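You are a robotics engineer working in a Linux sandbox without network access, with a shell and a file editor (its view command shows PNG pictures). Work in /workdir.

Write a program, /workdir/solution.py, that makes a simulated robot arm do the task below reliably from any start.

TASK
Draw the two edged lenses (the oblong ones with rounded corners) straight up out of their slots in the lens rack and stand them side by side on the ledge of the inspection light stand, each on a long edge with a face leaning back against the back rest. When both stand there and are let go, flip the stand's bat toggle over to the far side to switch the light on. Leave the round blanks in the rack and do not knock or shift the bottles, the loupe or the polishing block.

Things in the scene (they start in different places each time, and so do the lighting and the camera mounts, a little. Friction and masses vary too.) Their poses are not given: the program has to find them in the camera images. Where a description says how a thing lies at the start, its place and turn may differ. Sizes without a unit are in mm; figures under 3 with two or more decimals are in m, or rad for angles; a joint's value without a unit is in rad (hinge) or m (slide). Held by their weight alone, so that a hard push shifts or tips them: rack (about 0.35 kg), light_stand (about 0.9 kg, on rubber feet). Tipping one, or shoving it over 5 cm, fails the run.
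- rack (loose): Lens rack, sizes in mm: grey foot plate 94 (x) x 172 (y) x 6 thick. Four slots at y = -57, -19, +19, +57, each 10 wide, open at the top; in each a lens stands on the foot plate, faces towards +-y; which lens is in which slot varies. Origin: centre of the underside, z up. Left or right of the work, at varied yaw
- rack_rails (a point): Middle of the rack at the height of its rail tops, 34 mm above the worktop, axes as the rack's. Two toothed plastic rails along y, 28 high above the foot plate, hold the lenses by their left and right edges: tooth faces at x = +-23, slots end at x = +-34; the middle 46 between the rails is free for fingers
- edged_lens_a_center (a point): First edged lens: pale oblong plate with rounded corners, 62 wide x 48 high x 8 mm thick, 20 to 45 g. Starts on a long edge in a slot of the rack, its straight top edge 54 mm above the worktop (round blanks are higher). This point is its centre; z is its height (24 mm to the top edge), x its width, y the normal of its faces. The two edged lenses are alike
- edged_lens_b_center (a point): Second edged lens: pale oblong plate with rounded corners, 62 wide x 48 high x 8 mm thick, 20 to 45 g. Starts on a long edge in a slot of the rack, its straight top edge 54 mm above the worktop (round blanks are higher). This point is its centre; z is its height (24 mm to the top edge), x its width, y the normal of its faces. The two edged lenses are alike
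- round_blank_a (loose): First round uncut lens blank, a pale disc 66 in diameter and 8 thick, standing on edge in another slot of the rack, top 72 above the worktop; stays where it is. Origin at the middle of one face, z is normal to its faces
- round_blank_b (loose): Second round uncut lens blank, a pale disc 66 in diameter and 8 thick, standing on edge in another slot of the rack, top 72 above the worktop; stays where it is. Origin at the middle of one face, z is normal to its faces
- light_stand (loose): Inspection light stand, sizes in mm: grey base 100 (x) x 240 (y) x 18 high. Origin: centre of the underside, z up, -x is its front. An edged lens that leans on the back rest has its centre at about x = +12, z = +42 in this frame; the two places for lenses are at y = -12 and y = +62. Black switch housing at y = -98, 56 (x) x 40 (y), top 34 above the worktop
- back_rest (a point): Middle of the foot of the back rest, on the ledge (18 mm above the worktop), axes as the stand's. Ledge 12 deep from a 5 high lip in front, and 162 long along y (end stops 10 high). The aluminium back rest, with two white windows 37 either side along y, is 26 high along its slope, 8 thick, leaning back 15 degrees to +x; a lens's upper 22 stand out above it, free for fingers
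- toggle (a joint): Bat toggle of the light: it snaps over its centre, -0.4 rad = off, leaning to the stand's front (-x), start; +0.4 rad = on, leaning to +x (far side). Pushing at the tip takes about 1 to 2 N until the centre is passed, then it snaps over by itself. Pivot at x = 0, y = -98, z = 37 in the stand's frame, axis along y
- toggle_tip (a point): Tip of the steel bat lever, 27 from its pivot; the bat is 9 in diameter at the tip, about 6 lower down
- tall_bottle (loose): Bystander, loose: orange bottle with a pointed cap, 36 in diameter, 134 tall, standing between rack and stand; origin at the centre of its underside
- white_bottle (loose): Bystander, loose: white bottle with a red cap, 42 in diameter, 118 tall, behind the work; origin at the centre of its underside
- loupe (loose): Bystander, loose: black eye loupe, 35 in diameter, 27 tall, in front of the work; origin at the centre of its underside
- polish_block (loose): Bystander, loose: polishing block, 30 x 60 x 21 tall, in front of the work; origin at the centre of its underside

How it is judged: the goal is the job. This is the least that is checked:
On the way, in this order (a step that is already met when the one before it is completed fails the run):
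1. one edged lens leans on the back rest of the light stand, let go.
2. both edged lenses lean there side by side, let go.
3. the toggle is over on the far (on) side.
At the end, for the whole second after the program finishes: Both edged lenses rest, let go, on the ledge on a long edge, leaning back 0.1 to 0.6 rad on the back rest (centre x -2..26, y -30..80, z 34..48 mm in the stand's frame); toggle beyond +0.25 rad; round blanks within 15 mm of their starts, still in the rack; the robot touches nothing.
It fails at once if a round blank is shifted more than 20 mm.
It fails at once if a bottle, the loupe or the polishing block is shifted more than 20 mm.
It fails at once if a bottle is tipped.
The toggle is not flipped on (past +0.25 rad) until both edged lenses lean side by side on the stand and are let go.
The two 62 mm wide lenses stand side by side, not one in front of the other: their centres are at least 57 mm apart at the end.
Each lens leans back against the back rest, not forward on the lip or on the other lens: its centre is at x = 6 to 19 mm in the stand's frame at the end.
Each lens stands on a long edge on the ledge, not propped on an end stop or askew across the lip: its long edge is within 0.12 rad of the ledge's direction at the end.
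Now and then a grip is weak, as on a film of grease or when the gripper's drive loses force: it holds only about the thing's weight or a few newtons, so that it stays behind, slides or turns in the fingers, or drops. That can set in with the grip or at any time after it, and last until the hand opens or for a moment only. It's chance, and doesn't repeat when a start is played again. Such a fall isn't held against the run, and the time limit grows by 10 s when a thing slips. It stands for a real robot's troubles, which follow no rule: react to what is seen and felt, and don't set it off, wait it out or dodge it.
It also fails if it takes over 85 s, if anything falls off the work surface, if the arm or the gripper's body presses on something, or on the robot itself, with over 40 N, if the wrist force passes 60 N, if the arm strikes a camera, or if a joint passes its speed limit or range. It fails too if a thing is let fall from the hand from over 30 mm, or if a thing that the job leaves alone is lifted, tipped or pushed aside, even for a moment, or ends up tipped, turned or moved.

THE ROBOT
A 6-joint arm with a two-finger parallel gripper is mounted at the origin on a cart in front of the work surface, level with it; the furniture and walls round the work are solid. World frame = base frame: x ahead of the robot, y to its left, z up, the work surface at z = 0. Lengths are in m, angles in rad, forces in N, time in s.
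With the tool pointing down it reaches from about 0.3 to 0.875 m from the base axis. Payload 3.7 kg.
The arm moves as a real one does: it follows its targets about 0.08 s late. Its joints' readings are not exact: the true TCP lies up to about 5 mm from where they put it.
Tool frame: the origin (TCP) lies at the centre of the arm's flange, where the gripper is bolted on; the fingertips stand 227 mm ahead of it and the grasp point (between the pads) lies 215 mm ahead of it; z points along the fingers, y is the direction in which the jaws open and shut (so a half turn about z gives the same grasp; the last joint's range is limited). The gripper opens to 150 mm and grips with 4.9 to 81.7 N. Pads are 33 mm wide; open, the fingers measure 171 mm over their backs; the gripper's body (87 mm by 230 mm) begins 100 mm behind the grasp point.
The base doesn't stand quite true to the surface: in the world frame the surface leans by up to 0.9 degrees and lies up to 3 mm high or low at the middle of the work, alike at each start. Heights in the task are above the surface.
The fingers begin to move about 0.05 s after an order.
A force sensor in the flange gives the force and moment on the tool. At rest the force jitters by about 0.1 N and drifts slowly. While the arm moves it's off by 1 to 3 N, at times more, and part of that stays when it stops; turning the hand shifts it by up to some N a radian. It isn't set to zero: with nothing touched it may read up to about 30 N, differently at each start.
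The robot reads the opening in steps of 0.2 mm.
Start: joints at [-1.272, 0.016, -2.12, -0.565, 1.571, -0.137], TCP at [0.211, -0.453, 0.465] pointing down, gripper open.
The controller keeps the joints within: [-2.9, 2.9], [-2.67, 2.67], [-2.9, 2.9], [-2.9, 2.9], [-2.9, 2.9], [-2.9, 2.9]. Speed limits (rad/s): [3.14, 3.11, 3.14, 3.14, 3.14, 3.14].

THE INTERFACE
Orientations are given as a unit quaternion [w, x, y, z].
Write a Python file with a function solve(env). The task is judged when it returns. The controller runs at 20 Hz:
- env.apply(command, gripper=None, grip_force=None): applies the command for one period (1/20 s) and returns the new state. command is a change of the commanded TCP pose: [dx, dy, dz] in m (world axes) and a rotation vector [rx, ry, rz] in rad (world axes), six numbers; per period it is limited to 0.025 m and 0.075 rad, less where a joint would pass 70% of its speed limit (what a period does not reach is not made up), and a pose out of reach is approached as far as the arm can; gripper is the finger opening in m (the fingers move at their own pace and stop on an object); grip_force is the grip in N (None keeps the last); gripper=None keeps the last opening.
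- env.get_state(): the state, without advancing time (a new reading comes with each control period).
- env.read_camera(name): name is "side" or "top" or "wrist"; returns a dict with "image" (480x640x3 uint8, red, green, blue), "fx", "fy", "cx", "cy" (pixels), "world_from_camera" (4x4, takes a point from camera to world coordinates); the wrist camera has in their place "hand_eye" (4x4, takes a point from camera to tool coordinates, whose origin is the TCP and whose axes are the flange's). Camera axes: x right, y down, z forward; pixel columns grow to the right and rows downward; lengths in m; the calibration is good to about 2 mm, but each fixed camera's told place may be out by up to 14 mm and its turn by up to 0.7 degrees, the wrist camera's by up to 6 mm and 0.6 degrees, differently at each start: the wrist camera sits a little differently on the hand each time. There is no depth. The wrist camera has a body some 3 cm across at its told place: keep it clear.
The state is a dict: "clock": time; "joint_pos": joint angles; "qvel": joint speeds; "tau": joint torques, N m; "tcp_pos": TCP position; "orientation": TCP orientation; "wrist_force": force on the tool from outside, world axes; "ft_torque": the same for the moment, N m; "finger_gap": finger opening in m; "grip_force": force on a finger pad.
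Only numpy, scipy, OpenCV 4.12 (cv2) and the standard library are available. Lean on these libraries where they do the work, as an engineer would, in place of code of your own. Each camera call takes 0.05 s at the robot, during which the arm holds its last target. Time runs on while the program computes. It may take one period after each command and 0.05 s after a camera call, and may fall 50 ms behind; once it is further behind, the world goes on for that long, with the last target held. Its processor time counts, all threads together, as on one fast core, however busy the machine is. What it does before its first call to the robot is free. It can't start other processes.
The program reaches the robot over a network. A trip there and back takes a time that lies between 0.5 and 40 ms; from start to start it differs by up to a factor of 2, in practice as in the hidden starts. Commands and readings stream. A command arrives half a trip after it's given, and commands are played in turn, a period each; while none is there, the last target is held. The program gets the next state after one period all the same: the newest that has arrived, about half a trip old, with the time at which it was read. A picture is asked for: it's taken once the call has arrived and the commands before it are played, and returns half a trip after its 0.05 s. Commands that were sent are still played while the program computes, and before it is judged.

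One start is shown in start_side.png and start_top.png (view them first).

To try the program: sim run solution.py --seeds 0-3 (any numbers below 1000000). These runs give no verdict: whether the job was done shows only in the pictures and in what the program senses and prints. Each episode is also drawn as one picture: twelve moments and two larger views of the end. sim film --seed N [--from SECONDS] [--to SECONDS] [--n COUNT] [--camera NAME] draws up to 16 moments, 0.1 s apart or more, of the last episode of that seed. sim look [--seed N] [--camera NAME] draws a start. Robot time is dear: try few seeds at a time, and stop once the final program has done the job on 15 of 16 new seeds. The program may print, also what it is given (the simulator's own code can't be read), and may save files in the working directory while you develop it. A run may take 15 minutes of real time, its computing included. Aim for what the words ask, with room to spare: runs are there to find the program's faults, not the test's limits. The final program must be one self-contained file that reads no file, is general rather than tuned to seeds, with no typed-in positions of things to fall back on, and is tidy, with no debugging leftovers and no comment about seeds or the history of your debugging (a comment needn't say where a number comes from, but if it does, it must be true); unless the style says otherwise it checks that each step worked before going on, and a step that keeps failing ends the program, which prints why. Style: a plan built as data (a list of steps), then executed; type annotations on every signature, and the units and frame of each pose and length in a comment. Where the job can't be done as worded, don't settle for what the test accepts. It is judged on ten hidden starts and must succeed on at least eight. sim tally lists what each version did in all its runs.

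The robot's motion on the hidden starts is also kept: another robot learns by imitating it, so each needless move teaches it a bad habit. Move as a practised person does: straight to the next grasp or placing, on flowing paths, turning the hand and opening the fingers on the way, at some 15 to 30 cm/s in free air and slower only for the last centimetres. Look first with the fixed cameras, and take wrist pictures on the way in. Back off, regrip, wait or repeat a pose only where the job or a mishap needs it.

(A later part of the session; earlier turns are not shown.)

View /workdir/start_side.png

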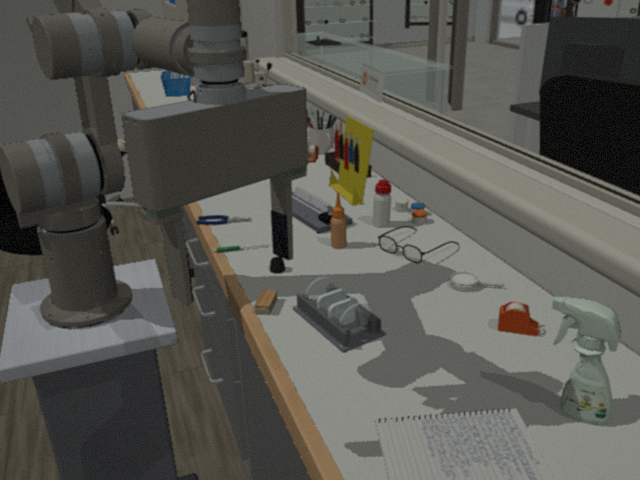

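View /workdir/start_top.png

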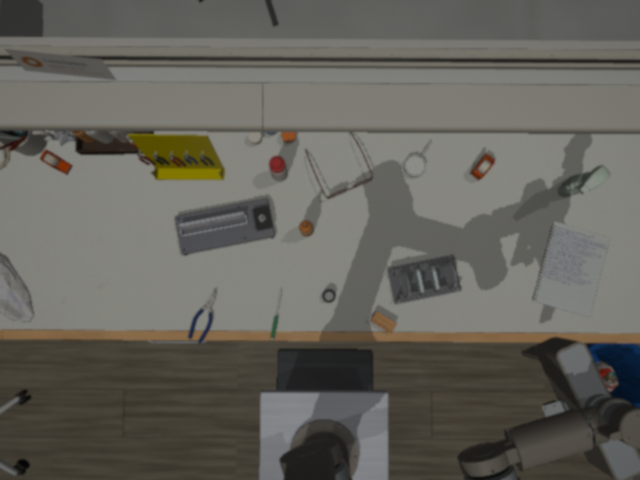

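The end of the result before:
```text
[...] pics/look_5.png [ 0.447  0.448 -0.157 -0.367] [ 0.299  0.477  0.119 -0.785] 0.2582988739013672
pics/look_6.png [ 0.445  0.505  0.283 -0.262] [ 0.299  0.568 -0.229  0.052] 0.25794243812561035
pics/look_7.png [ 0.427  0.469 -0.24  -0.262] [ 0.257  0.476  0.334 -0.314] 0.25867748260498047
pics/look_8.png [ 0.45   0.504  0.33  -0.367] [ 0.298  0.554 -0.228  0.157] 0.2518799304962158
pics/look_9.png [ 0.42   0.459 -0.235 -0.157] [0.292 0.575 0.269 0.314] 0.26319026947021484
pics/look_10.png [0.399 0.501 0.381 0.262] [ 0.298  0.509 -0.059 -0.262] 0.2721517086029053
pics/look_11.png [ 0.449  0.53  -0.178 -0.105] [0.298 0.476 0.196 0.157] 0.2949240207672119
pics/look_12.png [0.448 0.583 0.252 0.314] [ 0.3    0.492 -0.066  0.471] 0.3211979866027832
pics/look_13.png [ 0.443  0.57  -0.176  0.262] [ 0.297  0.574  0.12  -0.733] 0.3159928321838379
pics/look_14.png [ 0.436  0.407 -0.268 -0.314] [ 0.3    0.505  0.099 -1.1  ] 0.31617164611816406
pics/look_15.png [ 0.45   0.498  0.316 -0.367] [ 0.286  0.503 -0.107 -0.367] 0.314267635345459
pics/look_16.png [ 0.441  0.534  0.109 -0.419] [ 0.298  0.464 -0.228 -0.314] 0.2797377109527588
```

```bash
cd /workdir; (sed '/^if __name__/,$d' coarse.py; cat <<'E'
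import pickle,time
from scipy.spatial.transform import Rotation as Ro
def down(yaw): return Ro.from_euler('z',yaw)*Ro.from_euler('x',np.pi)
def solve(env):
    s=env.get_state(); p=np.array(s['tcp_pos']); R=Ro.from_quat(s['orientation'],scalar_first=True)
    top=env.read_camera('top'); side=env.read_camera('side')
    st,rk=both(top); print(st,rk)
    D={'top':top,'side':side,'st':st,'rk':rk,'shots':[],'log':[]}
    def shot(tag):
        a=env.get_state(); c=env.read_camera('wrist'); b=env.get_state()
        D['shots'].append(dict(tag=tag,a=a,b=b,cam=c,p=p.copy(),R=R.as_matrix(),i=len(D['log'])))
    def step(d,g=None):
        s=env.apply(d,gripper=g); D['log'].append((s,p.copy(),R.as_matrix()))
    def go(tip,R1,T,g=None,tag=None,mid=()):
        nonlocal p,R
        p1=np.array(tip)-R1.apply([0,0,.227]); p0=p.copy();R0=R;rv=(R1*R0.inv()).as_rotvec();n=int(T*20)
        for i in range(1,n+1):
            u=i/n;u=u*u*(3-2*u)
            pn=p0+u*(p1-p0);Rn=Ro.from_rotvec(rv*u)*R0
            d=np.r_[pn-p,(Rn*R.inv()).as_rotvec()];p,R=pn,Rn
            step(d,g)
            if i in mid: shot('mv')
        for i in range(7): step(np.zeros(6))
        if tag: shot(tag)
    shot('start')
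    go([rk[1],rk[2],.19],down(rk[3]),3,None,'rack_hi')
    go([rk[1],rk[2],.14],down(rk[3]),.7,.028,'rack_mid')
    go([rk[1],rk[2],.09],down(rk[3]),.7,.028,'rack_lo')
    go([rk[1],rk[2],.17],down(rk[3]),.8,.008,'rack_up',mid=(8,))
    y=st[3]+(np.pi/2 if rk[3]>st[3] else -np.pi/2)
    go([st[1],st[2],.17],down(y),2.5,.008,'stand_hi',mid=(40,))
    ax=np.array([-np.sin(st[3]),np.cos(st[3]),0])
    go([st[1],st[2],.11],down(y),.7,.028,'stand_mid')
    go(np.array([st[1],st[2],.1])+ax*.06,Ro.from_rotvec(ax*.2)*down(y),1,.028,'stand_tilt')
    go(np.array([st[1],st[2],.1])-ax*.09,down(y),1.2,.0,'toggle',mid=(12,))
    pickle.dump(D,open('/workdir/data/p1_%d.pkl'%(abs(st[1]*1000)),'wb'))
E
) > probe1.py; time sim run probe1.py --seeds 0,2; ls data pics
```

```text
seed 0: ran (16.14 s, 0.32 s of it while the program computed)
  peaks (forces smoothed over 0.04 s; joint_speed as a share of its limit): {'wrist_N': 1.9, 'joint_speed': 0.25}
  printed:
    [ 0.44578674  0.53792471 -0.24901173  0.15707963] [ 0.28374064  0.51340067  0.10506791 -0.68067841]
seed 2: ran (16.19 s, 0.36 s of it while the program computed)
  peaks (forces smoothed over 0.04 s; joint_speed as a share of its limit): {'wrist_N': 1.95, 'joint_speed': 0.26}
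  printed:
    [ 0.44370741  0.47514406 -0.1621982  -0.36651914] [ 0.29540718  0.50850952  0.11932427 -0.78539816]
seed 0 drawn, picture: /workdir/pics/film_4_0.png
seed 2 drawn, picture: /workdir/pics/film_4_2.png
2 run
data:
p1_475.pkl
p1_537.pkl
s0_0_8560.pkl
s0_1_90402.pkl

pics:
film_4_0.png
film_4_2.png
look_1.png
look_10.png
look_11.png
look_12.png
look_13.png
look_14.png
look_15.png
look_16.png
look_2.png
look_3.png
look_4.png
look_5.png
look_6.png
look_7.png
look_8.png
look_9.png

real	0m31.615s
user	0m0.024s
sys	0m0.008s
```

```bash
cd /workdir; python3 -c "
import pickle,cv2,numpy as np
for n in (475,537):
    D=pickle.load(open(f'data/p1_{n}.pkl','rb'))
    ims=[s['cam']['image'][...,::-1] for s in D['shots'][1:]]
    print([ (s['tag'],round(s['a']['clock'],3),round(s['b']['clock'],3), round(D['log'][s['i']][0]['clock'],3) if s['i']<len(D['log']) else 0) for s in D['shots']])
    ims.append(D['side']['image'][...,::-1])
    cv2.imwrite(f'm{n}.png',np.vstack([np.hstack(ims[i*3:i*3+3]) for i in range(4)]))
"
```

View /workdir/m475.png

View /workdir/m537.png

```text
[('start', 0.508, 0.583, 0.633), ('rack_hi', 3.933, 4.017, 4.067), ('rack_mid', 5.067, 5.15, 5.2), ('rack_lo', 6.2, 6.275, 6.325), ('mv', 6.675, 6.758, 6.808), ('rack_up', 7.508, 7.592, 7.642), ('mv', 9.592, 9.675, 9.725), ('stand_hi', 10.525, 10.608, 10.658), ('stand_mid', 11.658, 11.733, 11.783), ('stand_tilt', 13.083, 13.167, 13.217), ('mv', 13.767, 13.85, 13.9), ('toggle', 14.8, 14.883, 0)]
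[('start', 0.467, 0.542, 0.592), ('rack_hi', 3.892, 3.975, 4.025), ('rack_mid', 5.025, 5.1, 5.15), ('rack_lo', 6.15, 6.233, 6.283), ('mv', 6.633, 6.717, 6.767), ('rack_up', 7.467, 7.55, 7.6), ('mv', 9.55, 9.625, 9.675), ('stand_hi', 10.475, 10.558, 10.608), ('stand_mid', 11.608, 11.692, 11.742), ('stand_tilt', 13.042, 13.125, 13.175), ('mv', 13.725, 13.8, 13.85), ('toggle', 14.75, 14.833, 0)]
```

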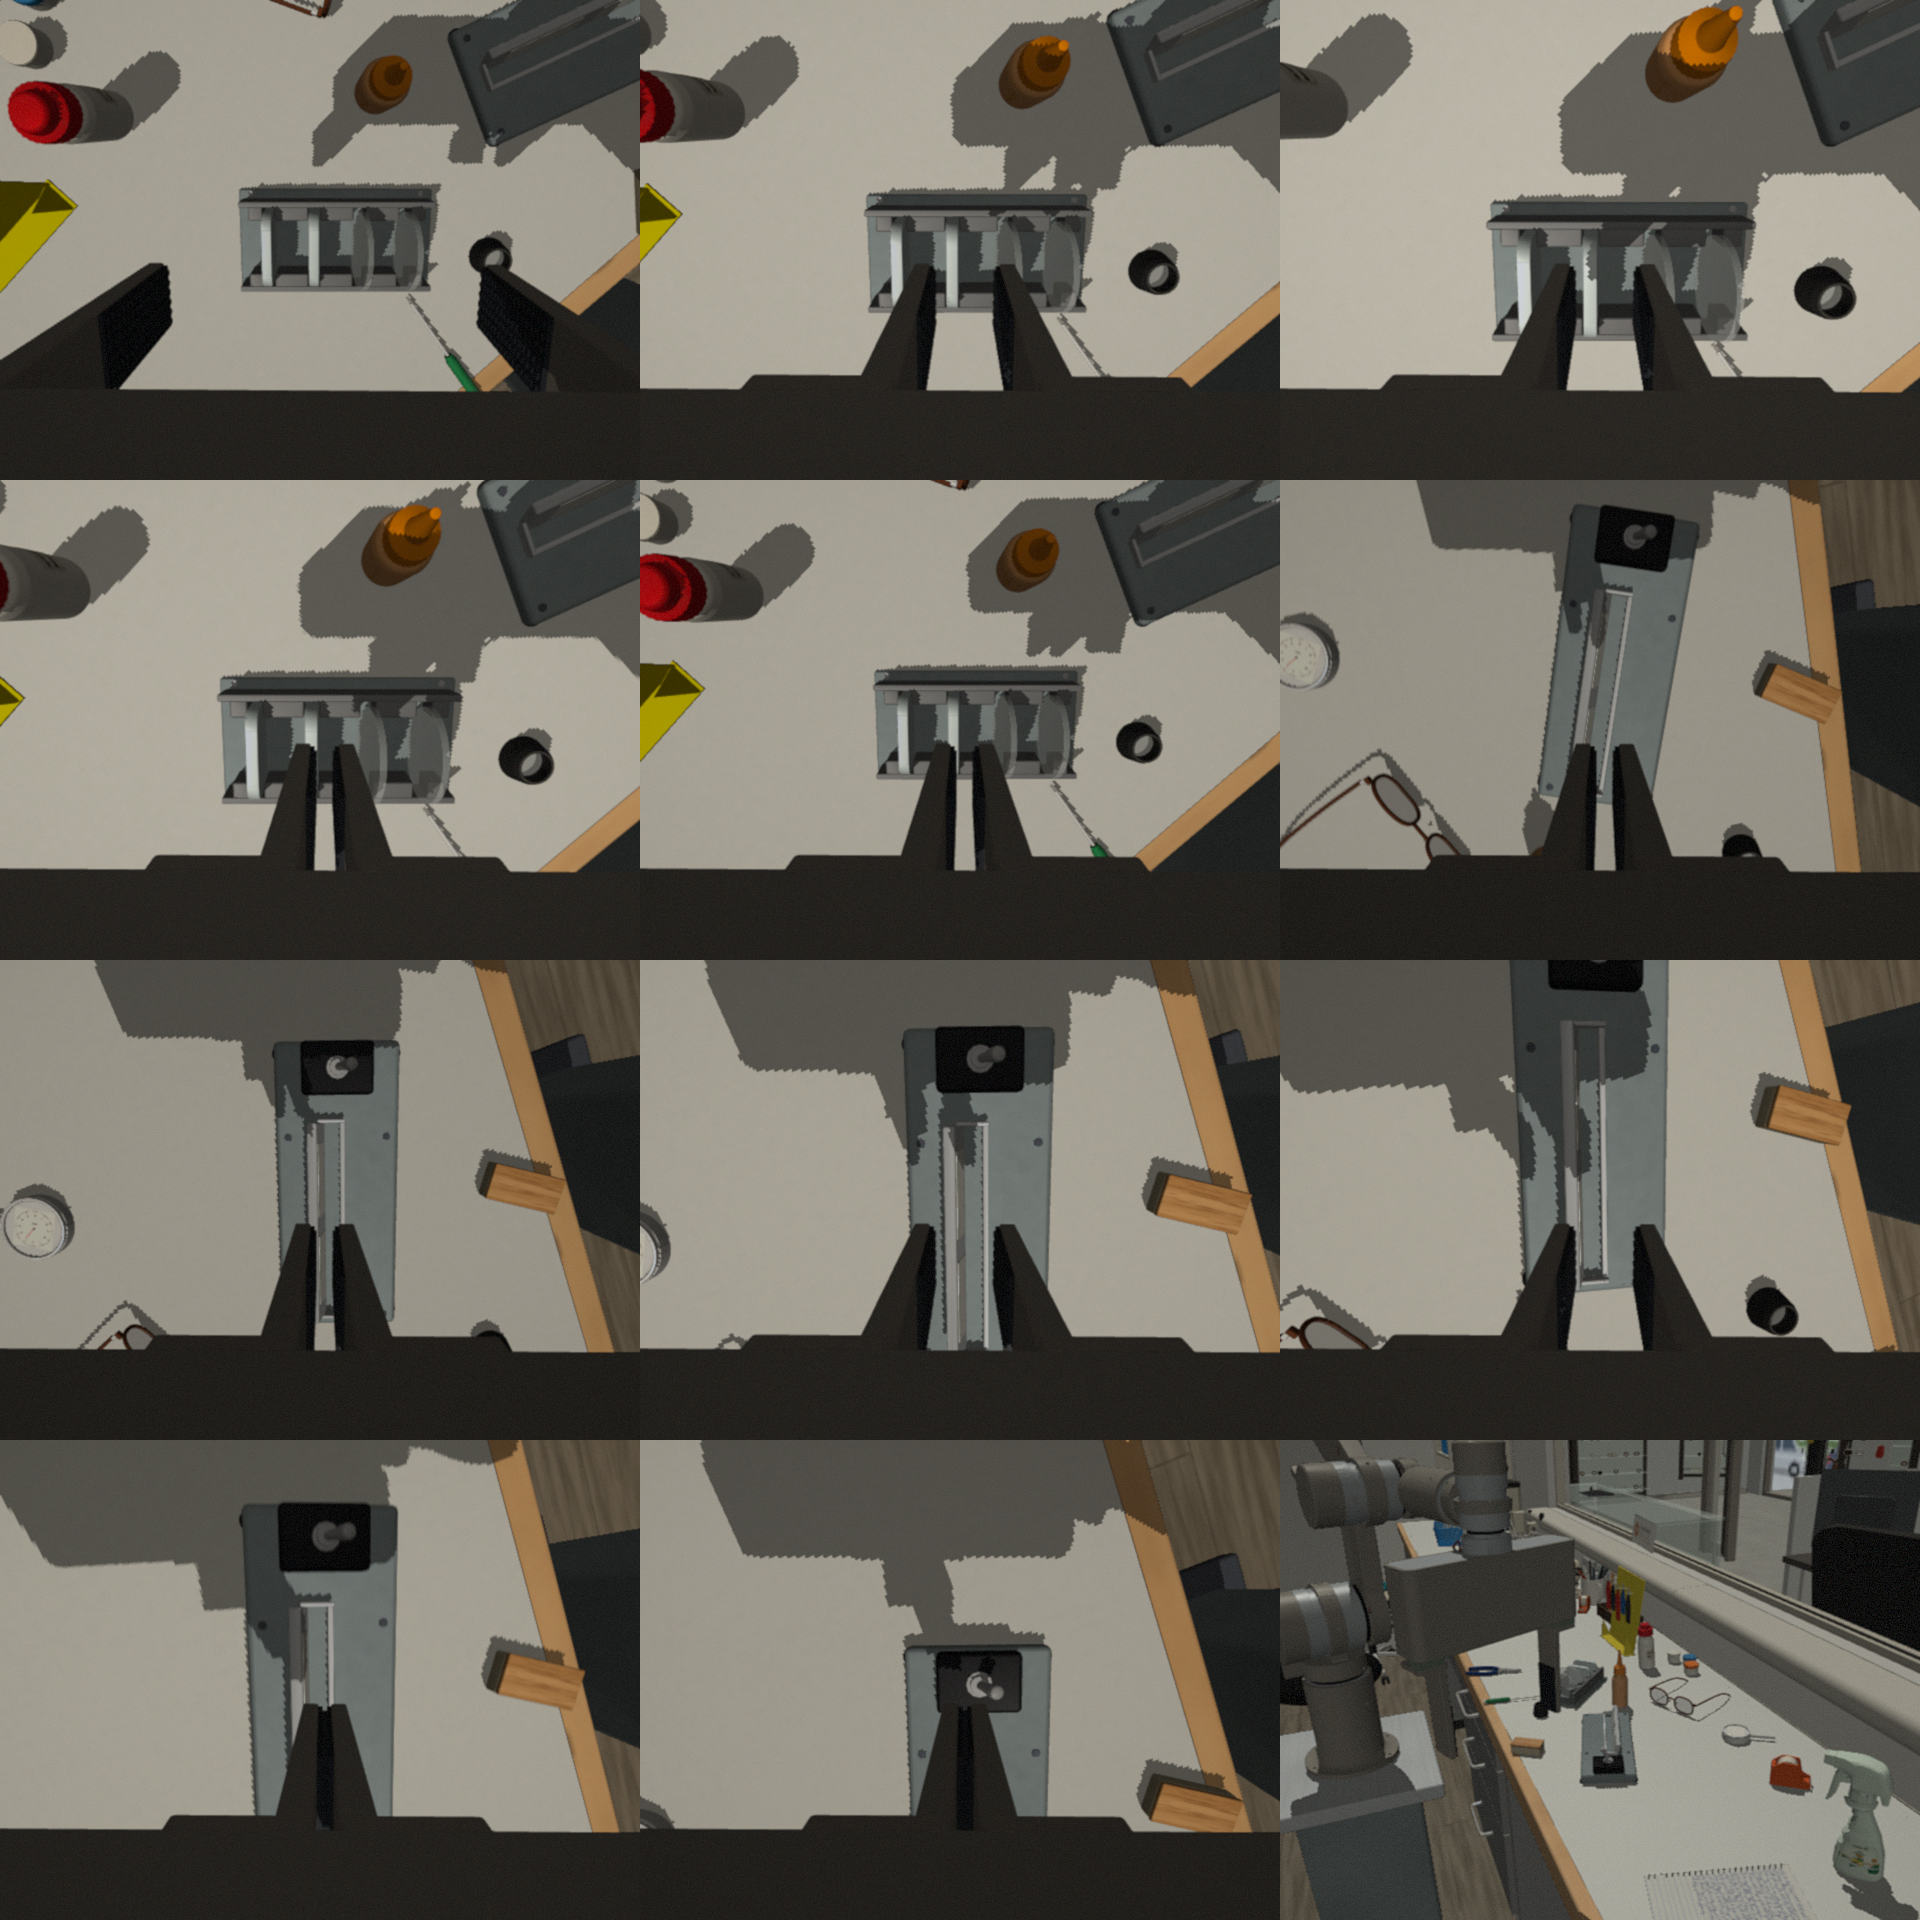

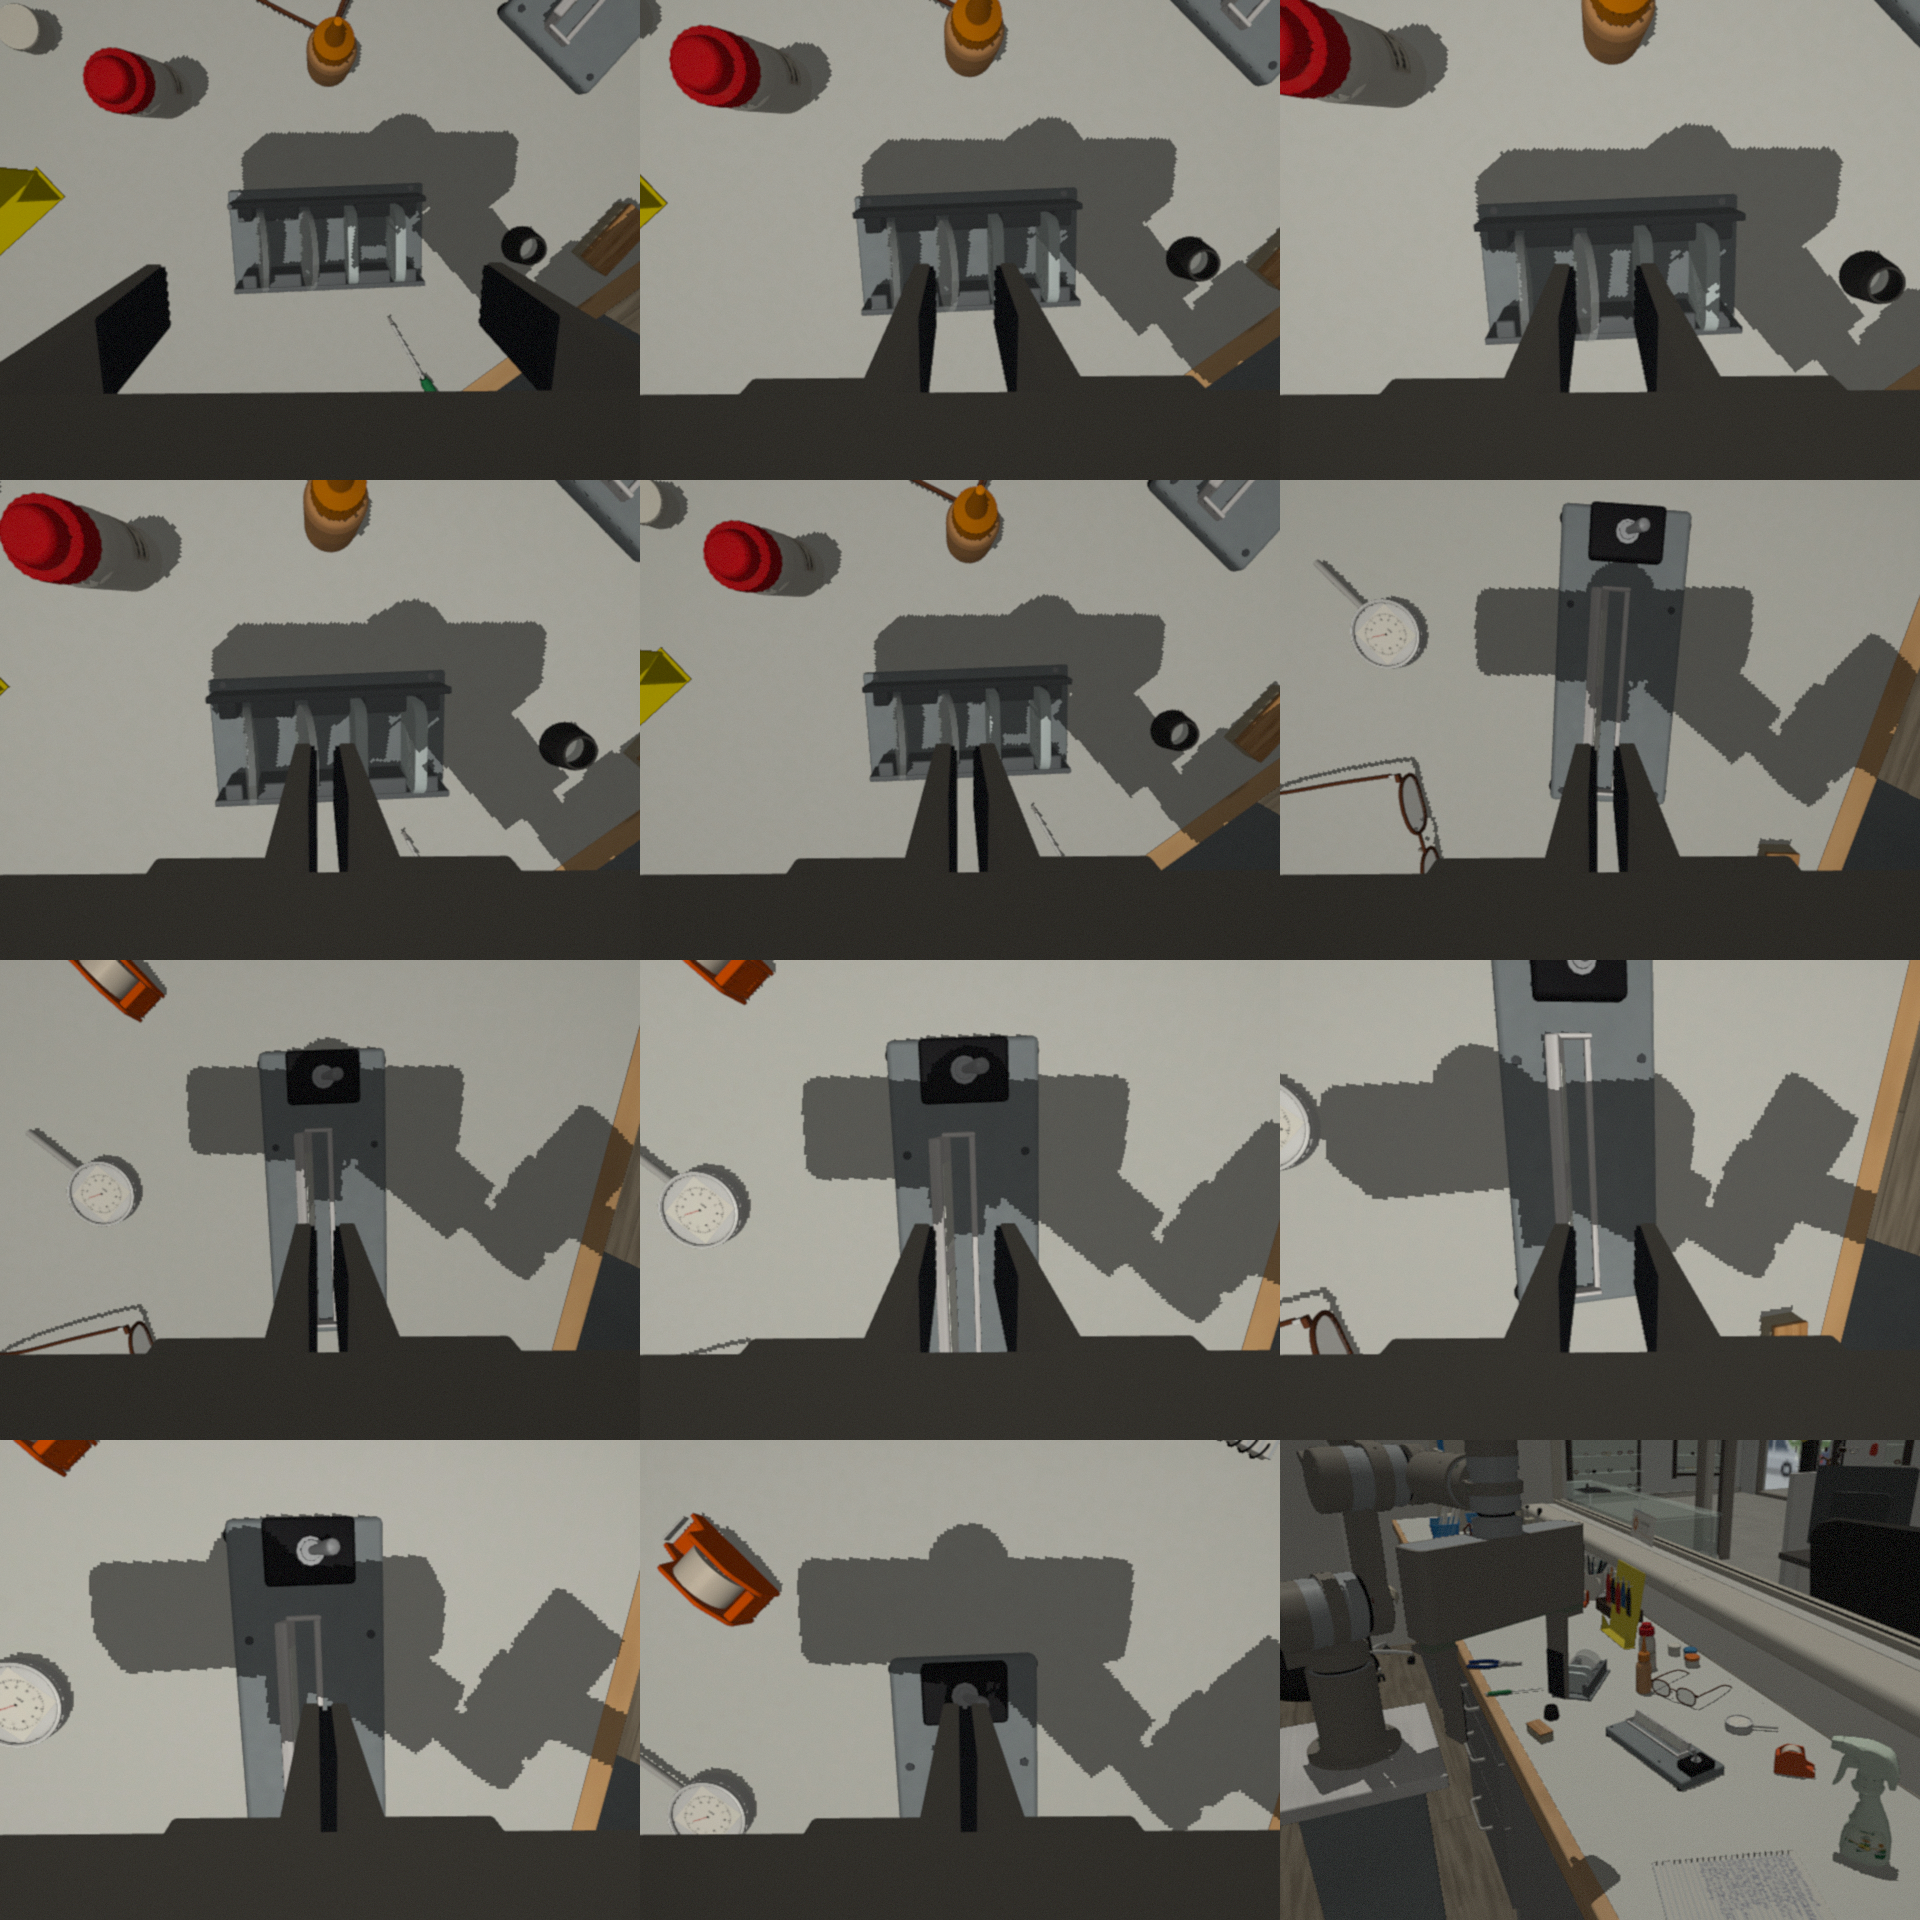

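```bash
cd /workdir; cat > z.py <<'E'
import pickle,cv2,numpy as np
def zoom(img,box,f,gam=.6):
    x0,y0,x1,y1=box
    c=(255*(img[y0:y1,x0:x1,::-1]/255.)**gam).astype(np.uint8)
    return cv2.resize(c,None,fx=f,fy=f,interpolation=cv2.INTER_CUBIC)
E
python3 -c "
from z import *
A=pickle.load(open('data/p1_475.pkl','rb'))['shots'];B=pickle.load(open('data/p1_537.pkl','rb'))['shots']
cv2.imwrite('m1.png',np.vstack([np.hstack([zoom(S[i]['cam']['image'],(190,170,490,400),3) for i in (1,3)]) for S in (A,B)]))
cv2.imwrite('m2.png',np.hstack([zoom(S[i]['cam']['image'],(220,0,420,400),3) for S,i in ((A,8),(B,8),(B,9))]))
cv2.imwrite('m3.png',np.vstack([zoom(S[i]['cam']['image'],(0,240,640,420),3,.45) for S,i in ((A,1),(B,1),(B,2))]))
"
```

View /workdir/m1.png

View /workdir/m2.png

View /workdir/m3.png

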